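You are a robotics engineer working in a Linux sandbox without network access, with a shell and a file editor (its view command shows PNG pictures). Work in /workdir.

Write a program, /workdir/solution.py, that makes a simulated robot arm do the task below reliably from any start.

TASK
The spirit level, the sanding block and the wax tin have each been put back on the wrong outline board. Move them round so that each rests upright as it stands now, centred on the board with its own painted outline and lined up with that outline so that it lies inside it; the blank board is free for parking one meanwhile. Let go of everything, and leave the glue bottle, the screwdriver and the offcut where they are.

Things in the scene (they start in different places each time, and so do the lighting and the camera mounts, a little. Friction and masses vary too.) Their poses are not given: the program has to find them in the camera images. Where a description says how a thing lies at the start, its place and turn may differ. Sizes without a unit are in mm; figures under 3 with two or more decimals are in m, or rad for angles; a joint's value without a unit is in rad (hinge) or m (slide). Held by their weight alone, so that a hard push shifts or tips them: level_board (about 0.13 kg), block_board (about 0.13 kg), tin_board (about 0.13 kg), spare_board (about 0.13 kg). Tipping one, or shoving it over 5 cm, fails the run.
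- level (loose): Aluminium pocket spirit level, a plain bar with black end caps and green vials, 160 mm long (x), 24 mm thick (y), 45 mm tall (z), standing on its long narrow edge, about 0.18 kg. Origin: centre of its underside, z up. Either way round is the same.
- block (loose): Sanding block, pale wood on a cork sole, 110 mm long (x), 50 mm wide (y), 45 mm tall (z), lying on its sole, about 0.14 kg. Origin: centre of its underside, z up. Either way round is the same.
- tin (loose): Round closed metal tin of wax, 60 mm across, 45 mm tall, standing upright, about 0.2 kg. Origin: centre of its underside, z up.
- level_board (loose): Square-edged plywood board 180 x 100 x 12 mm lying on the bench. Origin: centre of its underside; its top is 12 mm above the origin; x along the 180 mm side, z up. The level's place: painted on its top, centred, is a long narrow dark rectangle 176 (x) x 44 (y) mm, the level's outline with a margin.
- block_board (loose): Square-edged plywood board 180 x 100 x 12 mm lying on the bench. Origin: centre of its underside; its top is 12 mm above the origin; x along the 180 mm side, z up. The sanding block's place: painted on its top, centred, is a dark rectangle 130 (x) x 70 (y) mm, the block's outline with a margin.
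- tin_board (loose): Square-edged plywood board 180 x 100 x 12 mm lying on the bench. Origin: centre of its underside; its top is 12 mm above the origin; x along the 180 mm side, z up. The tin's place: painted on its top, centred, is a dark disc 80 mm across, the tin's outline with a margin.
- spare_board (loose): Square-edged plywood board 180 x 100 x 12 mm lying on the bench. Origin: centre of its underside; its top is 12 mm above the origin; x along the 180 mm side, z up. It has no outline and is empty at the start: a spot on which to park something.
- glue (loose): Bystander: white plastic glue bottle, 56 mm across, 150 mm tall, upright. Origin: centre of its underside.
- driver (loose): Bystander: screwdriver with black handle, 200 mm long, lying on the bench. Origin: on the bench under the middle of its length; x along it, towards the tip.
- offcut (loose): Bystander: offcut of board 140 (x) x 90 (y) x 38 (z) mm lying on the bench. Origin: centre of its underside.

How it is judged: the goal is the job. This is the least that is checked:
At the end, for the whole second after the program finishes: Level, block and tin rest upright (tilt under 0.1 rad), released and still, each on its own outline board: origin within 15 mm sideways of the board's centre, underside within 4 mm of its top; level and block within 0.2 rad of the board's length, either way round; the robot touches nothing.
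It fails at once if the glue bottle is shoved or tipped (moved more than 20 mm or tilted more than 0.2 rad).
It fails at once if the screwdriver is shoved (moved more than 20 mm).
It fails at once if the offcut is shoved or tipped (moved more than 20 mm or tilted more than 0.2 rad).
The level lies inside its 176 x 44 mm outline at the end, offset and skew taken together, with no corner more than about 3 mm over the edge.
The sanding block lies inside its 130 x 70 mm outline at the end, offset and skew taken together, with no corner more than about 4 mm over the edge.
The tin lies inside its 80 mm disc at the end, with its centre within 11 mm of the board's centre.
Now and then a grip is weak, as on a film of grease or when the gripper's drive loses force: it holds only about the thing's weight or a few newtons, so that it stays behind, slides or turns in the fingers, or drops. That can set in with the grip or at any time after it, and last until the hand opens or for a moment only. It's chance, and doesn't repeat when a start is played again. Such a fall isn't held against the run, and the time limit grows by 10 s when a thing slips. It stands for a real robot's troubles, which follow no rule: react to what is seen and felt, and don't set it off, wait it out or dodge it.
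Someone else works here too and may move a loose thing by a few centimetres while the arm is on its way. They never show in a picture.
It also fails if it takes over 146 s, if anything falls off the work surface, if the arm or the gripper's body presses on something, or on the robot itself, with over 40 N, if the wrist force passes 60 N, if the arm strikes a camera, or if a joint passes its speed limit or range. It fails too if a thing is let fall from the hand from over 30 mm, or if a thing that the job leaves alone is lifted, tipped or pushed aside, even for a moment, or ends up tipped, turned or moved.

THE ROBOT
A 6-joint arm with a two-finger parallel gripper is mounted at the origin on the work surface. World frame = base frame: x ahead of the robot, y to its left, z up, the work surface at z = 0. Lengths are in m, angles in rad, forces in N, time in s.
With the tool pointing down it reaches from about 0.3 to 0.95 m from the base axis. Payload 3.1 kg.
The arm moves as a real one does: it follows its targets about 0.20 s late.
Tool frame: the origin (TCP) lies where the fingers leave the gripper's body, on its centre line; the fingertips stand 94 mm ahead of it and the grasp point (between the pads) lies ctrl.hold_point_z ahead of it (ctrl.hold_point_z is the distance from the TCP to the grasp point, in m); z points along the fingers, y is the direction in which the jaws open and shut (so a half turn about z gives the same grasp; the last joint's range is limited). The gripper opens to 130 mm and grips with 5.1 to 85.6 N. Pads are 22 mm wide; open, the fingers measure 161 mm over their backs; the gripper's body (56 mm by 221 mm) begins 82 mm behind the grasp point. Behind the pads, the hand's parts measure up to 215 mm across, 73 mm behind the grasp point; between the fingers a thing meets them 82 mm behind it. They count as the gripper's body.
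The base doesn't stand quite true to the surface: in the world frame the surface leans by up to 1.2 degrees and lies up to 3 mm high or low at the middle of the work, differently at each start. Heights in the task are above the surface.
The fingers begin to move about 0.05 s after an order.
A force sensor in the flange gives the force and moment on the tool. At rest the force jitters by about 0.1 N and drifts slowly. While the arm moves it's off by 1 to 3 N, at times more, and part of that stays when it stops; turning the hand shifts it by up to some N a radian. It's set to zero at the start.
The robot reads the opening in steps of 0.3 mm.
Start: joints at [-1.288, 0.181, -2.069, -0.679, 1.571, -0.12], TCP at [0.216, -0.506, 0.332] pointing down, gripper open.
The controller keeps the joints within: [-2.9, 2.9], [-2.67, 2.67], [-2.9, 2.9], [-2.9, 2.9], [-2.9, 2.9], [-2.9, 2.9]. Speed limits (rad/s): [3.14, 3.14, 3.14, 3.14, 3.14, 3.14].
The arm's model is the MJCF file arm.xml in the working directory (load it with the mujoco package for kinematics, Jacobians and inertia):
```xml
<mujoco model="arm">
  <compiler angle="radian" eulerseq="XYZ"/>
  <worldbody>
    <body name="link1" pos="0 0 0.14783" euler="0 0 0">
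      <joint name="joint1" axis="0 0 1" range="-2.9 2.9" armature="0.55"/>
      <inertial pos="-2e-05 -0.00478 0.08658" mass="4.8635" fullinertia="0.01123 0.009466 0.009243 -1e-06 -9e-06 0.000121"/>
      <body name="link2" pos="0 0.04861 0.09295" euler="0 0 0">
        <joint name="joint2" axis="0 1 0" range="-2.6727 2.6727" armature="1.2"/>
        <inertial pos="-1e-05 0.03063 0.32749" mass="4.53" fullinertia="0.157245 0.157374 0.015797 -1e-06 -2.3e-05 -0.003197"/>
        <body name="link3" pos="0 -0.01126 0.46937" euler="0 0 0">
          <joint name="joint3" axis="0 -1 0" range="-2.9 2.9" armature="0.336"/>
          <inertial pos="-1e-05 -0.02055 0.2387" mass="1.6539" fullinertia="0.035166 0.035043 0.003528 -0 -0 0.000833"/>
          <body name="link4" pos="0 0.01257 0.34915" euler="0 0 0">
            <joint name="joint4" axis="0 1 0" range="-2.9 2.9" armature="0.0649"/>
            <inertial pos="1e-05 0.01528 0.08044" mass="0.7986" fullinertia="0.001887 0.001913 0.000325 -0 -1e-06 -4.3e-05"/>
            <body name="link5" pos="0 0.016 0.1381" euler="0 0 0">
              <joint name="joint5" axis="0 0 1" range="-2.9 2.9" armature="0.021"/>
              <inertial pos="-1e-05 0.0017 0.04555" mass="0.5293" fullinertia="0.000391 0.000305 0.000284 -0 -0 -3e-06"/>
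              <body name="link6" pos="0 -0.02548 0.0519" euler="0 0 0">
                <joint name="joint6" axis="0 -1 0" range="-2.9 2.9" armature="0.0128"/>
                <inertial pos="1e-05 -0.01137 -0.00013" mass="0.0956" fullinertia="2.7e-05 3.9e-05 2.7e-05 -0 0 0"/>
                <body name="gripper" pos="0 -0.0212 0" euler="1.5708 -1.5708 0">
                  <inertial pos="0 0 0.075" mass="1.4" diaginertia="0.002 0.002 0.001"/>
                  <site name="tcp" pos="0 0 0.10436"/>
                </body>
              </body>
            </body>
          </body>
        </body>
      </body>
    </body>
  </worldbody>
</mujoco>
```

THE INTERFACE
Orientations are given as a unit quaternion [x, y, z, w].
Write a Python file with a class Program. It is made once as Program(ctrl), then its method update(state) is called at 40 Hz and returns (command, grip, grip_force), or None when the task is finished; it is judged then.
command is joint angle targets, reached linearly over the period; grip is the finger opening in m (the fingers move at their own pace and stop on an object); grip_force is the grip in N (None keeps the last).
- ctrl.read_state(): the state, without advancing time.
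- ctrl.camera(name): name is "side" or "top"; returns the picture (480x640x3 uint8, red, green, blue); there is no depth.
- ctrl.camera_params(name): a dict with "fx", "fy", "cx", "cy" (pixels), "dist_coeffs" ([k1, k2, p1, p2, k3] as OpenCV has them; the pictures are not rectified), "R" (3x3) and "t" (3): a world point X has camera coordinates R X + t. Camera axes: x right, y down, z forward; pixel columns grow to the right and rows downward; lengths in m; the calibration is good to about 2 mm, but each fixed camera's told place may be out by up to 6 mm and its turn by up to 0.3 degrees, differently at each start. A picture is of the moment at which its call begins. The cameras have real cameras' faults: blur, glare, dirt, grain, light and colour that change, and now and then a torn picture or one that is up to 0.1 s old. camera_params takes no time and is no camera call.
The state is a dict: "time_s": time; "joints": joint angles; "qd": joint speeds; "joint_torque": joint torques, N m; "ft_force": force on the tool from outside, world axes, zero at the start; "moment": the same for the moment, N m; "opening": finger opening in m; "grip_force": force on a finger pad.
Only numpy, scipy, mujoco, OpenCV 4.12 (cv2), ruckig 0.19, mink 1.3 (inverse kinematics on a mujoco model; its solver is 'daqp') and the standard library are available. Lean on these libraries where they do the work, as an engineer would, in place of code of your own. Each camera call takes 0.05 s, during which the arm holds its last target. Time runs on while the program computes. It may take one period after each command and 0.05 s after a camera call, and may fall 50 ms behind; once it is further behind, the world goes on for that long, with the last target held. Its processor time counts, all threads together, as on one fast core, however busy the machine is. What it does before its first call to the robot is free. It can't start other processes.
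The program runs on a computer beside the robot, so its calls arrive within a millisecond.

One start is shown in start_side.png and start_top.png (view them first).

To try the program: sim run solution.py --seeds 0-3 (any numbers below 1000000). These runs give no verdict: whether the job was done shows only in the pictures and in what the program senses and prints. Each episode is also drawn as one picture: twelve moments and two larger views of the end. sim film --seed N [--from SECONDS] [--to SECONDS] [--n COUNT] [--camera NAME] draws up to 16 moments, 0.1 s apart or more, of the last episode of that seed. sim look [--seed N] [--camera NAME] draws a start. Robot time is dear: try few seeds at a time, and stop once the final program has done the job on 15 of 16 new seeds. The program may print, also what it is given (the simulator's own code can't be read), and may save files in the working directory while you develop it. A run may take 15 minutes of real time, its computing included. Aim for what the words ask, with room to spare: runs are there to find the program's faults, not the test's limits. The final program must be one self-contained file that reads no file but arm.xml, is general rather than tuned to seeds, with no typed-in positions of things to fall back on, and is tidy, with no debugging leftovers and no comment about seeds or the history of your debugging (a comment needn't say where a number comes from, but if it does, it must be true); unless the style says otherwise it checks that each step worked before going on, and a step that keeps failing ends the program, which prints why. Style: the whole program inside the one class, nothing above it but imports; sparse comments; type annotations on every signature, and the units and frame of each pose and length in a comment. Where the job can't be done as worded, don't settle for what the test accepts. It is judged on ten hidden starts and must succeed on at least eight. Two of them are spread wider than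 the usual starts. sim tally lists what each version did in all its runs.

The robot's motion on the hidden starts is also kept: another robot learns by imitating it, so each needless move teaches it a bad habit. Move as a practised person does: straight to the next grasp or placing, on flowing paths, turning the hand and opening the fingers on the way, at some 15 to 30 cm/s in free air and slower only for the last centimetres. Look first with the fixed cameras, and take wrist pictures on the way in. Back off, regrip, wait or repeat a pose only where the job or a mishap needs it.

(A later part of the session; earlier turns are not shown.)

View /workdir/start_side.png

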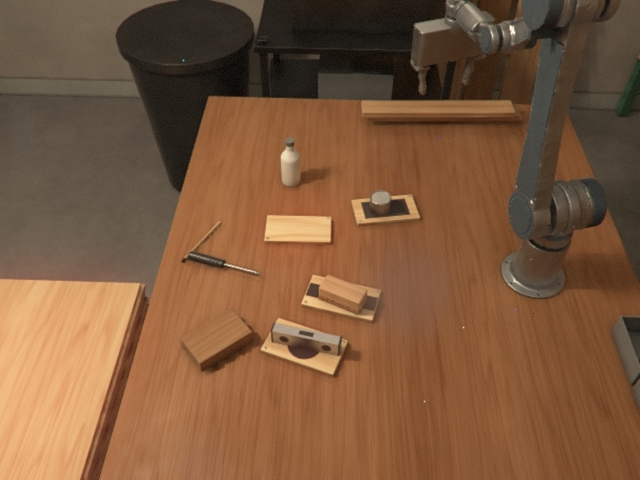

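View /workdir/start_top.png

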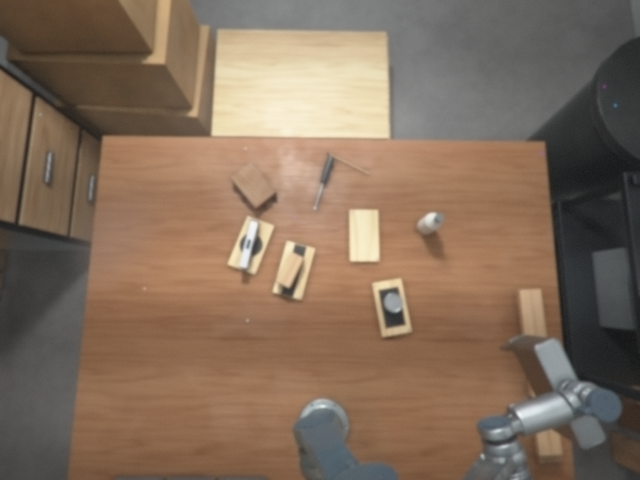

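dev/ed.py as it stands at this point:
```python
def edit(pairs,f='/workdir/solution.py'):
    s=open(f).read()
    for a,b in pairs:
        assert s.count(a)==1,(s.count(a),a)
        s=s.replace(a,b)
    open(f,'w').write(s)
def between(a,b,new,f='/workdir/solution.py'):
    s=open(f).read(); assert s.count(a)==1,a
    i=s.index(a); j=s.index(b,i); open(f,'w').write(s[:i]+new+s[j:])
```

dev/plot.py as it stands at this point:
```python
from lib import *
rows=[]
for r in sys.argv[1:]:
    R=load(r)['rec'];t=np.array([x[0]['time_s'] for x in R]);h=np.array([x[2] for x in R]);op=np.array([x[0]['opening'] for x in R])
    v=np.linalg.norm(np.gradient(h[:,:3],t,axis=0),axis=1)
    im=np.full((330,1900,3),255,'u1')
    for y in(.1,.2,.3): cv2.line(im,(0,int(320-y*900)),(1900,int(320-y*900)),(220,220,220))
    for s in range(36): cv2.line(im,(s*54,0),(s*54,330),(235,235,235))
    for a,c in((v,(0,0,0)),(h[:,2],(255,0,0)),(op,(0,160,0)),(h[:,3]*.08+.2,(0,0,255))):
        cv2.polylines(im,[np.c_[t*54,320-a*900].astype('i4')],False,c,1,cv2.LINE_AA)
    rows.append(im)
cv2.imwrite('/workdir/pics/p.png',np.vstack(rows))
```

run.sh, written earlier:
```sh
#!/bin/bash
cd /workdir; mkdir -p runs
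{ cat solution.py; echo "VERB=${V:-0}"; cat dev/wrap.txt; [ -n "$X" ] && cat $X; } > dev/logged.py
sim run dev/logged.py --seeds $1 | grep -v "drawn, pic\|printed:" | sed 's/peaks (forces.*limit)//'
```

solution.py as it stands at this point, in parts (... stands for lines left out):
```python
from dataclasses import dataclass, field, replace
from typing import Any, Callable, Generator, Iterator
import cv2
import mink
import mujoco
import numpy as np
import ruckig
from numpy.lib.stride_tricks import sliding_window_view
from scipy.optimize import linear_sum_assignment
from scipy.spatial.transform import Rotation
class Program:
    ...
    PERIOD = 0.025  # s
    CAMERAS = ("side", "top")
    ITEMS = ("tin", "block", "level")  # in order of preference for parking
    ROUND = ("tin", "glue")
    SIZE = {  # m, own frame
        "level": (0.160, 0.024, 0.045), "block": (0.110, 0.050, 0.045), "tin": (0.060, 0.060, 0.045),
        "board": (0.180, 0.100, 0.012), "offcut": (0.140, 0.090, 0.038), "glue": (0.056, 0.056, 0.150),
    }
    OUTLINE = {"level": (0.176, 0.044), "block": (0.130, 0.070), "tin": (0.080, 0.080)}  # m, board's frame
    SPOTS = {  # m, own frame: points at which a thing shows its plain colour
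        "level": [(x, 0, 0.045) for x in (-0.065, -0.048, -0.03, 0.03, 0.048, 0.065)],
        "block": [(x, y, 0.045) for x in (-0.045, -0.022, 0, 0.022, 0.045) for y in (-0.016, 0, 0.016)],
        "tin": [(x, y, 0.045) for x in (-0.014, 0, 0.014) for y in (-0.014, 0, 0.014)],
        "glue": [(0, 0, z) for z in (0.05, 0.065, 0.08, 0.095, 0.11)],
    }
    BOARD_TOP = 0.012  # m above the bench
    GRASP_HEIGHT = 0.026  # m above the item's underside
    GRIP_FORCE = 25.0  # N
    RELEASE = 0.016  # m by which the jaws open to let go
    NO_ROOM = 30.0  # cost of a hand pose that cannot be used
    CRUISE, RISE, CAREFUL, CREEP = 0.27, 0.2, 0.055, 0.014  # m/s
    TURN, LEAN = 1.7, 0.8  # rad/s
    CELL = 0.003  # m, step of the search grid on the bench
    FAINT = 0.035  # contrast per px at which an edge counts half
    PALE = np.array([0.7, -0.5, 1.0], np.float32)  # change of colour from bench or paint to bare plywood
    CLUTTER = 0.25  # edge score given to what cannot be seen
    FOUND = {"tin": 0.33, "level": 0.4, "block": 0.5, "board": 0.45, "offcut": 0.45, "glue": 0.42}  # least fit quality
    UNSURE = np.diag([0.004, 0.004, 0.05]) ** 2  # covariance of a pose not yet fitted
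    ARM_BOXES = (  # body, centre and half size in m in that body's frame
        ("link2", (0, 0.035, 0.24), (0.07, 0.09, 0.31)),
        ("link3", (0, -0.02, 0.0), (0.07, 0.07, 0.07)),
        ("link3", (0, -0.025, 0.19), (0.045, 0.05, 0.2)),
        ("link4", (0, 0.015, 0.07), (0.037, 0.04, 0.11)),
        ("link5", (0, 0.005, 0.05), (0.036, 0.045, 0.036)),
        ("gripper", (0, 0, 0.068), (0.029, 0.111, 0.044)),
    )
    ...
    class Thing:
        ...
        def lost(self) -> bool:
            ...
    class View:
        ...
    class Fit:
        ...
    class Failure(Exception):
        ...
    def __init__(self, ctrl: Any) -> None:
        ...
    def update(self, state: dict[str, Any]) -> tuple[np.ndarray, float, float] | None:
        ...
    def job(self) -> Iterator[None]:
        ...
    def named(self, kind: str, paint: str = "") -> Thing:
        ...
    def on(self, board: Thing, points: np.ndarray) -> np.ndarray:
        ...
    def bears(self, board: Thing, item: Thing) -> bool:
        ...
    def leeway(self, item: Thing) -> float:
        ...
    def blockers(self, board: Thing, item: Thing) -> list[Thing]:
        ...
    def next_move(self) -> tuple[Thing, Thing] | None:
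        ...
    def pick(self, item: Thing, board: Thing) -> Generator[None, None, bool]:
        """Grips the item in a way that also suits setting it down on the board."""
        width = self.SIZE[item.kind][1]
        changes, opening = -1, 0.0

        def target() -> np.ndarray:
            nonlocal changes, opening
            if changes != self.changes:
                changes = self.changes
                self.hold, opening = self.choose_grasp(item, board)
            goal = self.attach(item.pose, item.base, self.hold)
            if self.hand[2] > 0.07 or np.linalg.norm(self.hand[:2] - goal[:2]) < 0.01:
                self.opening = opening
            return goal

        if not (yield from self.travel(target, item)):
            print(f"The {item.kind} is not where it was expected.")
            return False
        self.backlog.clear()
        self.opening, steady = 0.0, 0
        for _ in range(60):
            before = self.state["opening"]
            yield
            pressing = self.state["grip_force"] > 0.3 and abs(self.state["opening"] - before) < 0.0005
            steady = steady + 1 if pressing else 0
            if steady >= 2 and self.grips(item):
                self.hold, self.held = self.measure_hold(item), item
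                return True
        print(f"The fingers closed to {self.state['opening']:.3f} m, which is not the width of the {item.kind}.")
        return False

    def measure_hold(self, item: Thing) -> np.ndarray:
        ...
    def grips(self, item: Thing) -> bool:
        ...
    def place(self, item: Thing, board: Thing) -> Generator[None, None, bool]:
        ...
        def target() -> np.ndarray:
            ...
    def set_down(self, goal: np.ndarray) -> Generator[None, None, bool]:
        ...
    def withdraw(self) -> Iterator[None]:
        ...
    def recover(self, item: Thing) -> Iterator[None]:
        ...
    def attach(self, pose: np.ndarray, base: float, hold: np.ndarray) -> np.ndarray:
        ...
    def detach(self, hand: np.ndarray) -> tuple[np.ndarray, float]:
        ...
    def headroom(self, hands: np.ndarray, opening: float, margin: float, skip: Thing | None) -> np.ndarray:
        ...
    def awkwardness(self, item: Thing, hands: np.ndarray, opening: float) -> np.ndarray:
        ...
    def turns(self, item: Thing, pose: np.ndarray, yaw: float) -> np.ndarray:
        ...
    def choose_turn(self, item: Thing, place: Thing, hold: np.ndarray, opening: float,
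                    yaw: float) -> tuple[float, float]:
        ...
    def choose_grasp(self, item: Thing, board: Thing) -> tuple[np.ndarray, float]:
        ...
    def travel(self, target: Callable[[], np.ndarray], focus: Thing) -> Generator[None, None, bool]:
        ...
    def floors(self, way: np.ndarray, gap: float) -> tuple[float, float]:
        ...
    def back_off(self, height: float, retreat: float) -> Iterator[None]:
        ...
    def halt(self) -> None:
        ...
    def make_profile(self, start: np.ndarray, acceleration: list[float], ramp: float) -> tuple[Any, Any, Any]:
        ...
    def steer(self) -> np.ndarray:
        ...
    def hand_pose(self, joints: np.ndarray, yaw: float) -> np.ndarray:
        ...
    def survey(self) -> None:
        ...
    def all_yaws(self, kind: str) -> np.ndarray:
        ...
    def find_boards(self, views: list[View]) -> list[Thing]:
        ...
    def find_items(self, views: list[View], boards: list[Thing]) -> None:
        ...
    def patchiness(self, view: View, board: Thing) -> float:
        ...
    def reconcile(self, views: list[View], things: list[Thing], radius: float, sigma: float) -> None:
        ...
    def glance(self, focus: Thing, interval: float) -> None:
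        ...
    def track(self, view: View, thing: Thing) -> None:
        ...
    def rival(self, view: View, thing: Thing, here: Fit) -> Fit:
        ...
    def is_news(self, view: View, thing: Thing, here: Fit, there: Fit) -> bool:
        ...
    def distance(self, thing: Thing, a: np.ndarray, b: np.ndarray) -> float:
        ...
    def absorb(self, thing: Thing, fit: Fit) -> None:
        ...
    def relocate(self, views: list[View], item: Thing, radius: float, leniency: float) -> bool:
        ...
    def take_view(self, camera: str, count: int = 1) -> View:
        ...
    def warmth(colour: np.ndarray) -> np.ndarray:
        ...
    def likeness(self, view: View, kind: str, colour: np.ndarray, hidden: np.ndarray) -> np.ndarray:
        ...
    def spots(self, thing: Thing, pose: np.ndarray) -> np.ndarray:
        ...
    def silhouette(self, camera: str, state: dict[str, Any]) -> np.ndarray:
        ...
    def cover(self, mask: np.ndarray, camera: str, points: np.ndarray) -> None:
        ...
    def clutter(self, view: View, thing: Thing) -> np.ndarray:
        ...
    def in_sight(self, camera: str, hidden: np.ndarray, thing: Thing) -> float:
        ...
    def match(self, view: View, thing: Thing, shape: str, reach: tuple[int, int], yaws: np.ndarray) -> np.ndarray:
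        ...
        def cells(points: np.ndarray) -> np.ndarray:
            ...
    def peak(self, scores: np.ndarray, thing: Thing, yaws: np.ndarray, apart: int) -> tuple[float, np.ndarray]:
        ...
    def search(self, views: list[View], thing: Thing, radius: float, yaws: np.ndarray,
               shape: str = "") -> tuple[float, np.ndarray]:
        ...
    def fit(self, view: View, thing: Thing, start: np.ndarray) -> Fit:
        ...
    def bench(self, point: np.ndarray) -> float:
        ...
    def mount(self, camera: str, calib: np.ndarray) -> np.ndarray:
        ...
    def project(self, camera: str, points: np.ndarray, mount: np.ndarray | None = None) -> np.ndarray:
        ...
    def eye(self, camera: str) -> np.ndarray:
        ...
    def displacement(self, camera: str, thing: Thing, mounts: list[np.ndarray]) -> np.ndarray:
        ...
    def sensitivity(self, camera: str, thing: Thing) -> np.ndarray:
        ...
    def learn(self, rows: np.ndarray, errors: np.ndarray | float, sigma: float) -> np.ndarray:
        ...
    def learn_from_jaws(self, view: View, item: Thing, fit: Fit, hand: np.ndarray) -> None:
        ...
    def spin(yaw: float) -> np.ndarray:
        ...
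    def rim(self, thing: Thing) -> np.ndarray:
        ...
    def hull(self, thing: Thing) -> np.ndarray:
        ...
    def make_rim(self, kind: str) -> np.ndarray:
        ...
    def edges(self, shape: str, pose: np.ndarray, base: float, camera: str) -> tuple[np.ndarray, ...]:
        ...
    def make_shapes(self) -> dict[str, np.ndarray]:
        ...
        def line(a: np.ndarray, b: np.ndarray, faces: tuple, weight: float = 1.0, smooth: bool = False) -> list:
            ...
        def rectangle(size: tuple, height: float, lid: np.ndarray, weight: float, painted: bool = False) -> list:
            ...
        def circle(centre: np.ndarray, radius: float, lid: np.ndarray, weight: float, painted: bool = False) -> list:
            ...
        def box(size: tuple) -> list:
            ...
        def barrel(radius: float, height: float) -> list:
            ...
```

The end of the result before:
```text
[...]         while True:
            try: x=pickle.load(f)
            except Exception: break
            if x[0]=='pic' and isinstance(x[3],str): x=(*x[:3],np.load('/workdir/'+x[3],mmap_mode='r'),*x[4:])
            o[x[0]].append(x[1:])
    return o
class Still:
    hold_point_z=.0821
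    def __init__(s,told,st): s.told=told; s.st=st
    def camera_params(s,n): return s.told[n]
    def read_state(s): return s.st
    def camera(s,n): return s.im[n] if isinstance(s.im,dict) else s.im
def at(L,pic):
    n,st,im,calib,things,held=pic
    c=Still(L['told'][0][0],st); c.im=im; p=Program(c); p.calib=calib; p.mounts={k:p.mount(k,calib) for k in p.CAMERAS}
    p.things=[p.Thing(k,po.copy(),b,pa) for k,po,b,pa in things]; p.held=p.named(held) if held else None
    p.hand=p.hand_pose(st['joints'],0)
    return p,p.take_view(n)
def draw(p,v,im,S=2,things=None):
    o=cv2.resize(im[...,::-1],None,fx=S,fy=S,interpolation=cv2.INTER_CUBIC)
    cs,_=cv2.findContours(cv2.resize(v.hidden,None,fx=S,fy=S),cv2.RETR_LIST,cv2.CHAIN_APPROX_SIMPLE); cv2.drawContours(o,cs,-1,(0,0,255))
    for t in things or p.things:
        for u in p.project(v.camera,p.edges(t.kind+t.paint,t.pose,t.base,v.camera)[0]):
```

```bash
cd /workdir && python3 - <<'EOF'
import sys; sys.path.insert(0,'dev')
from ed import *
edit([("        width = self.SIZE[item.kind][1]\n        changes, opening","        changes, opening"),("1.7, 0.8  # rad/s","1.5, 0.8  # rad/s")])
EOF
python3 -m pyflakes solution.py; cd dev; python3 plot.py 44 45 46; cat mont.py; sed -n 1,15p offl.py
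```

View /workdir/pics/p.png

```text
import pickle,cv2,numpy as np,sys
for n in('side','top'):
  for g in range(2):
    ims=[pickle.load(open(f'data/s{k}.pkl','rb'))[n][0][...,::-1] for k in range(g*8,g*8+9) if k<16]
    while len(ims)<9: ims.append(ims[0]*0)
    cv2.imwrite(f'pics/m_{n}{g}.png',np.vstack([np.hstack(ims[i*3:i*3+3]) for i in range(3)]))
from lib import *
import time
from multiprocessing import Pool
def one(k):
    d=pickle.load(open(f'/workdir/data/s{k}.pkl','rb'))
    c=Still({n:d[n+'_p'] for n in('side','top')},d['state']);c.im={n:d[n][0] for n in('side','top')}
    p=Program(c)
    try: p.survey()
    except Exception as e: return f'{k} FAIL {e}',np.zeros((461,474,3),'u1')
    v=[p.take_view(n) for n in p.CAMERAS]
    occ=''.join(o.kind[0] for k in p.ITEMS for o in p.blockers(p.named('board',k),p.named(k)))
    gs=[]
    for kk,b in(('tin',''),('block','block'),('level','level')):
        all_=p.things;p.things=[t for t in all_ if t.kind not in p.ITEMS or t.kind==kk]
        try: g=p.choose_grasp(p.named(kk),p.named('board',b)); p.things=all_
```

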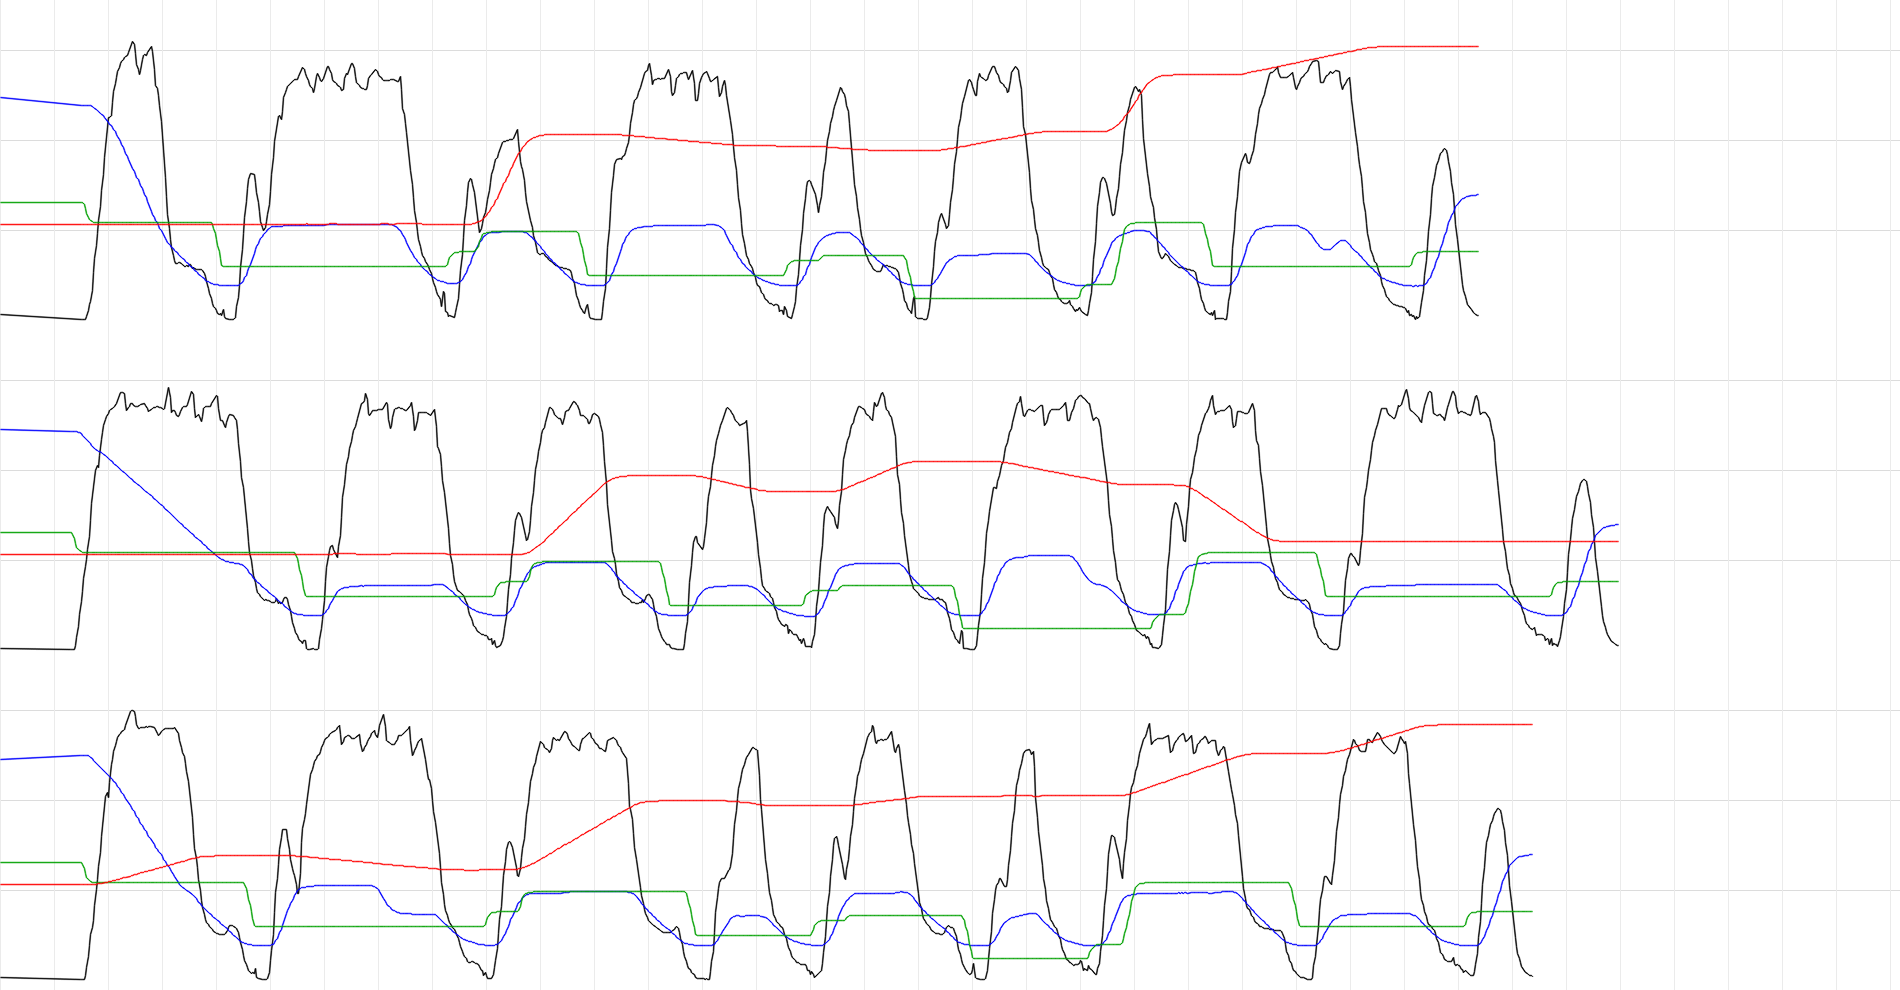

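```bash
cd /workdir && md5sum solution.py && sim run solution.py --seeds 200-203
```

```text
4f27c548a6bc0864706c5a0c8d6e1933  solution.py
seed 200: ran (30.29 s, 1.14 s of it while the program computed)
  peaks (forces smoothed over 0.04 s; joint_speed as a share of its limit): {'wrist_N': 5.86, 'joint_speed': 0.26}
  printed:
    Done: each item is seen inside its own outline.
seed 201: ran (28.7 s, 1.12 s of it while the program computed)
  peaks (forces smoothed over 0.04 s; joint_speed as a share of its limit): {'wrist_N': 6.31, 'joint_speed': 0.24}
  printed:
    Done: each item is seen inside its own outline.
seed 202: ran (29.03 s, 1.18 s of it while the program computed)
  peaks (forces smoothed over 0.04 s; joint_speed as a share of its limit): {'wrist_N': 22.2, 'joint_speed': 0.33}
  printed:
    Done: each item is seen inside its own outline.
seed 203: ran (26.05 s, 1.32 s of it while the program computed)
  peaks (forces smoothed over 0.04 s; joint_speed as a share of its limit): {'wrist_N': 8.1, 'joint_speed': 0.61}
  printed:
    Done: each item is seen inside its own outline.
seed 200 drawn, picture: /workdir/pics/film_120_200.png
seed 201 drawn, picture: /workdir/pics/film_120_201.png
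seed 202 drawn, picture: /workdir/pics/film_120_202.png
seed 203 drawn, picture: /workdir/pics/film_120_203.png
4 run
```

View /workdir/pics/film_120_202.png

View /workdir/pics/film_120_203.png

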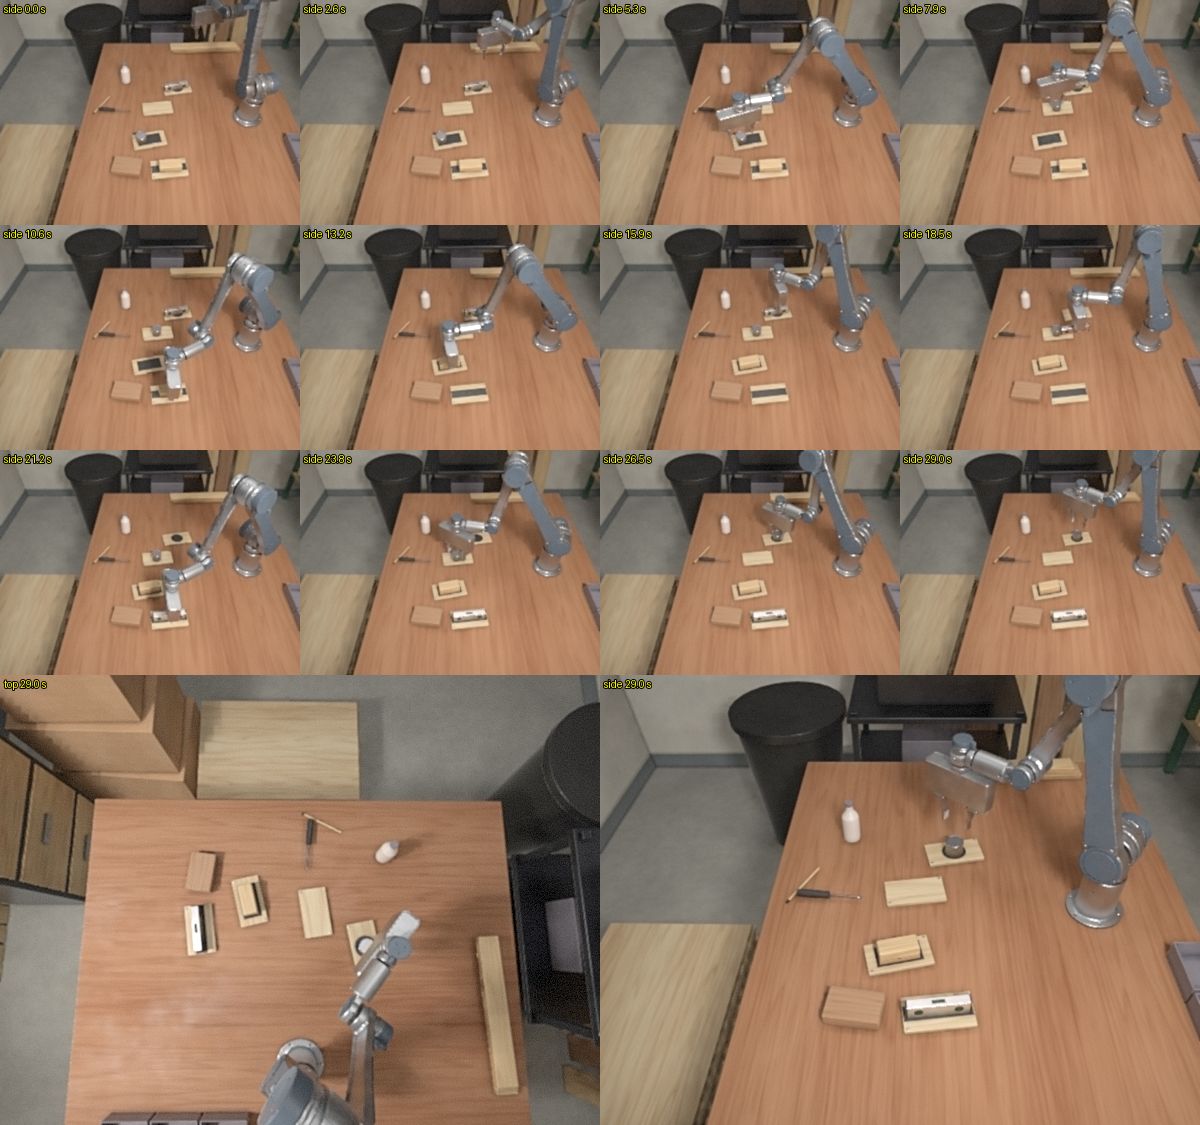

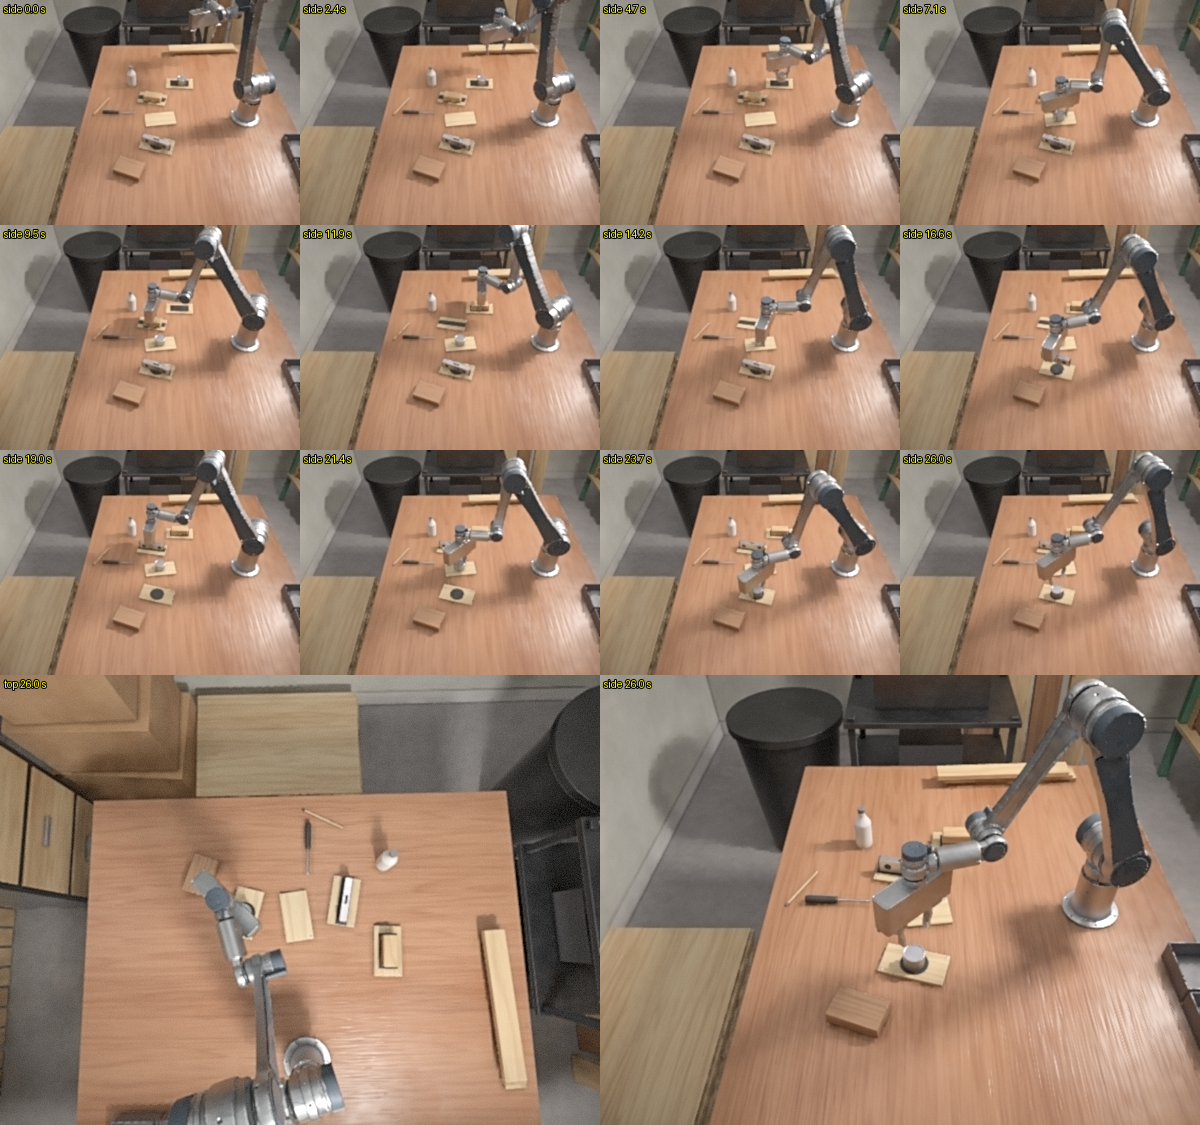

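```bash
cd /workdir && dev/run.sh 202; sim run solution.py --seeds 204-209
```

```text
seed 202: ran (30.11 s, 1.23 s of it while the program computed)
  : {'wrist_N': 6.75, 'joint_speed': 0.33}
    runs/r047
    Done: each item is seen inside its own outline.
       tin (0.5,2.3,0.000) room 7.6 | block (1.9,1.9,0.006) room 7.8 | level (0.6,1.4,-0.013) room 7.3
1 run
seed 204: ran (28.44 s, 1.12 s of it while the program computed)
  peaks (forces smoothed over 0.04 s; joint_speed as a share of its limit): {'wrist_N': 6.73, 'joint_speed': 0.22}
  printed:
    Done: each item is seen inside its own outline.
seed 205: ran (30.79 s, 1.19 s of it while the program computed)
  peaks (forces smoothed over 0.04 s; joint_speed as a share of its limit): {'wrist_N': 7.65, 'joint_speed': 0.62}
  printed:
    Done: each item is seen inside its own outline.
seed 206: ran (31.67 s, 1.25 s of it while the program computed)
  peaks (forces smoothed over 0.04 s; joint_speed as a share of its limit): {'wrist_N': 10.93, 'joint_speed': 0.27}
  printed:
    Done: each item is seen inside its own outline.
seed 207: ran (28.52 s, 1.18 s of it while the program computed)
  peaks (forces smoothed over 0.04 s; joint_speed as a share of its limit): {'wrist_N': 4.97, 'joint_speed': 0.21}
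  printed:
    Done: each item is seen inside its own outline.
seed 208: ran (30.52 s, 1.18 s of it while the program computed)
  peaks (forces smoothed over 0.04 s; joint_speed as a share of its limit): {'wrist_N': 6.85, 'joint_speed': 0.36}
  printed:
    Done: each item is seen inside its own outline.
seed 209: ran (29.18 s, 1.21 s of it while the program computed)
  peaks (forces smoothed over 0.04 s; joint_speed as a share of its limit): {'wrist_N': 7.71, 'joint_speed': 0.32}
  printed:
    Done: each item is seen inside its own outline.
seed 204 drawn, picture: /workdir/pics/film_127_204.png
seed 205 drawn, picture: /workdir/pics/film_127_205.png
seed 206 drawn, picture: /workdir/pics/film_127_206.png
seed 207 drawn, picture: /workdir/pics/film_127_207.png
seed 208 drawn, picture: /workdir/pics/film_127_208.png
seed 209 drawn, picture: /workdir/pics/film_127_209.png
6 run
```

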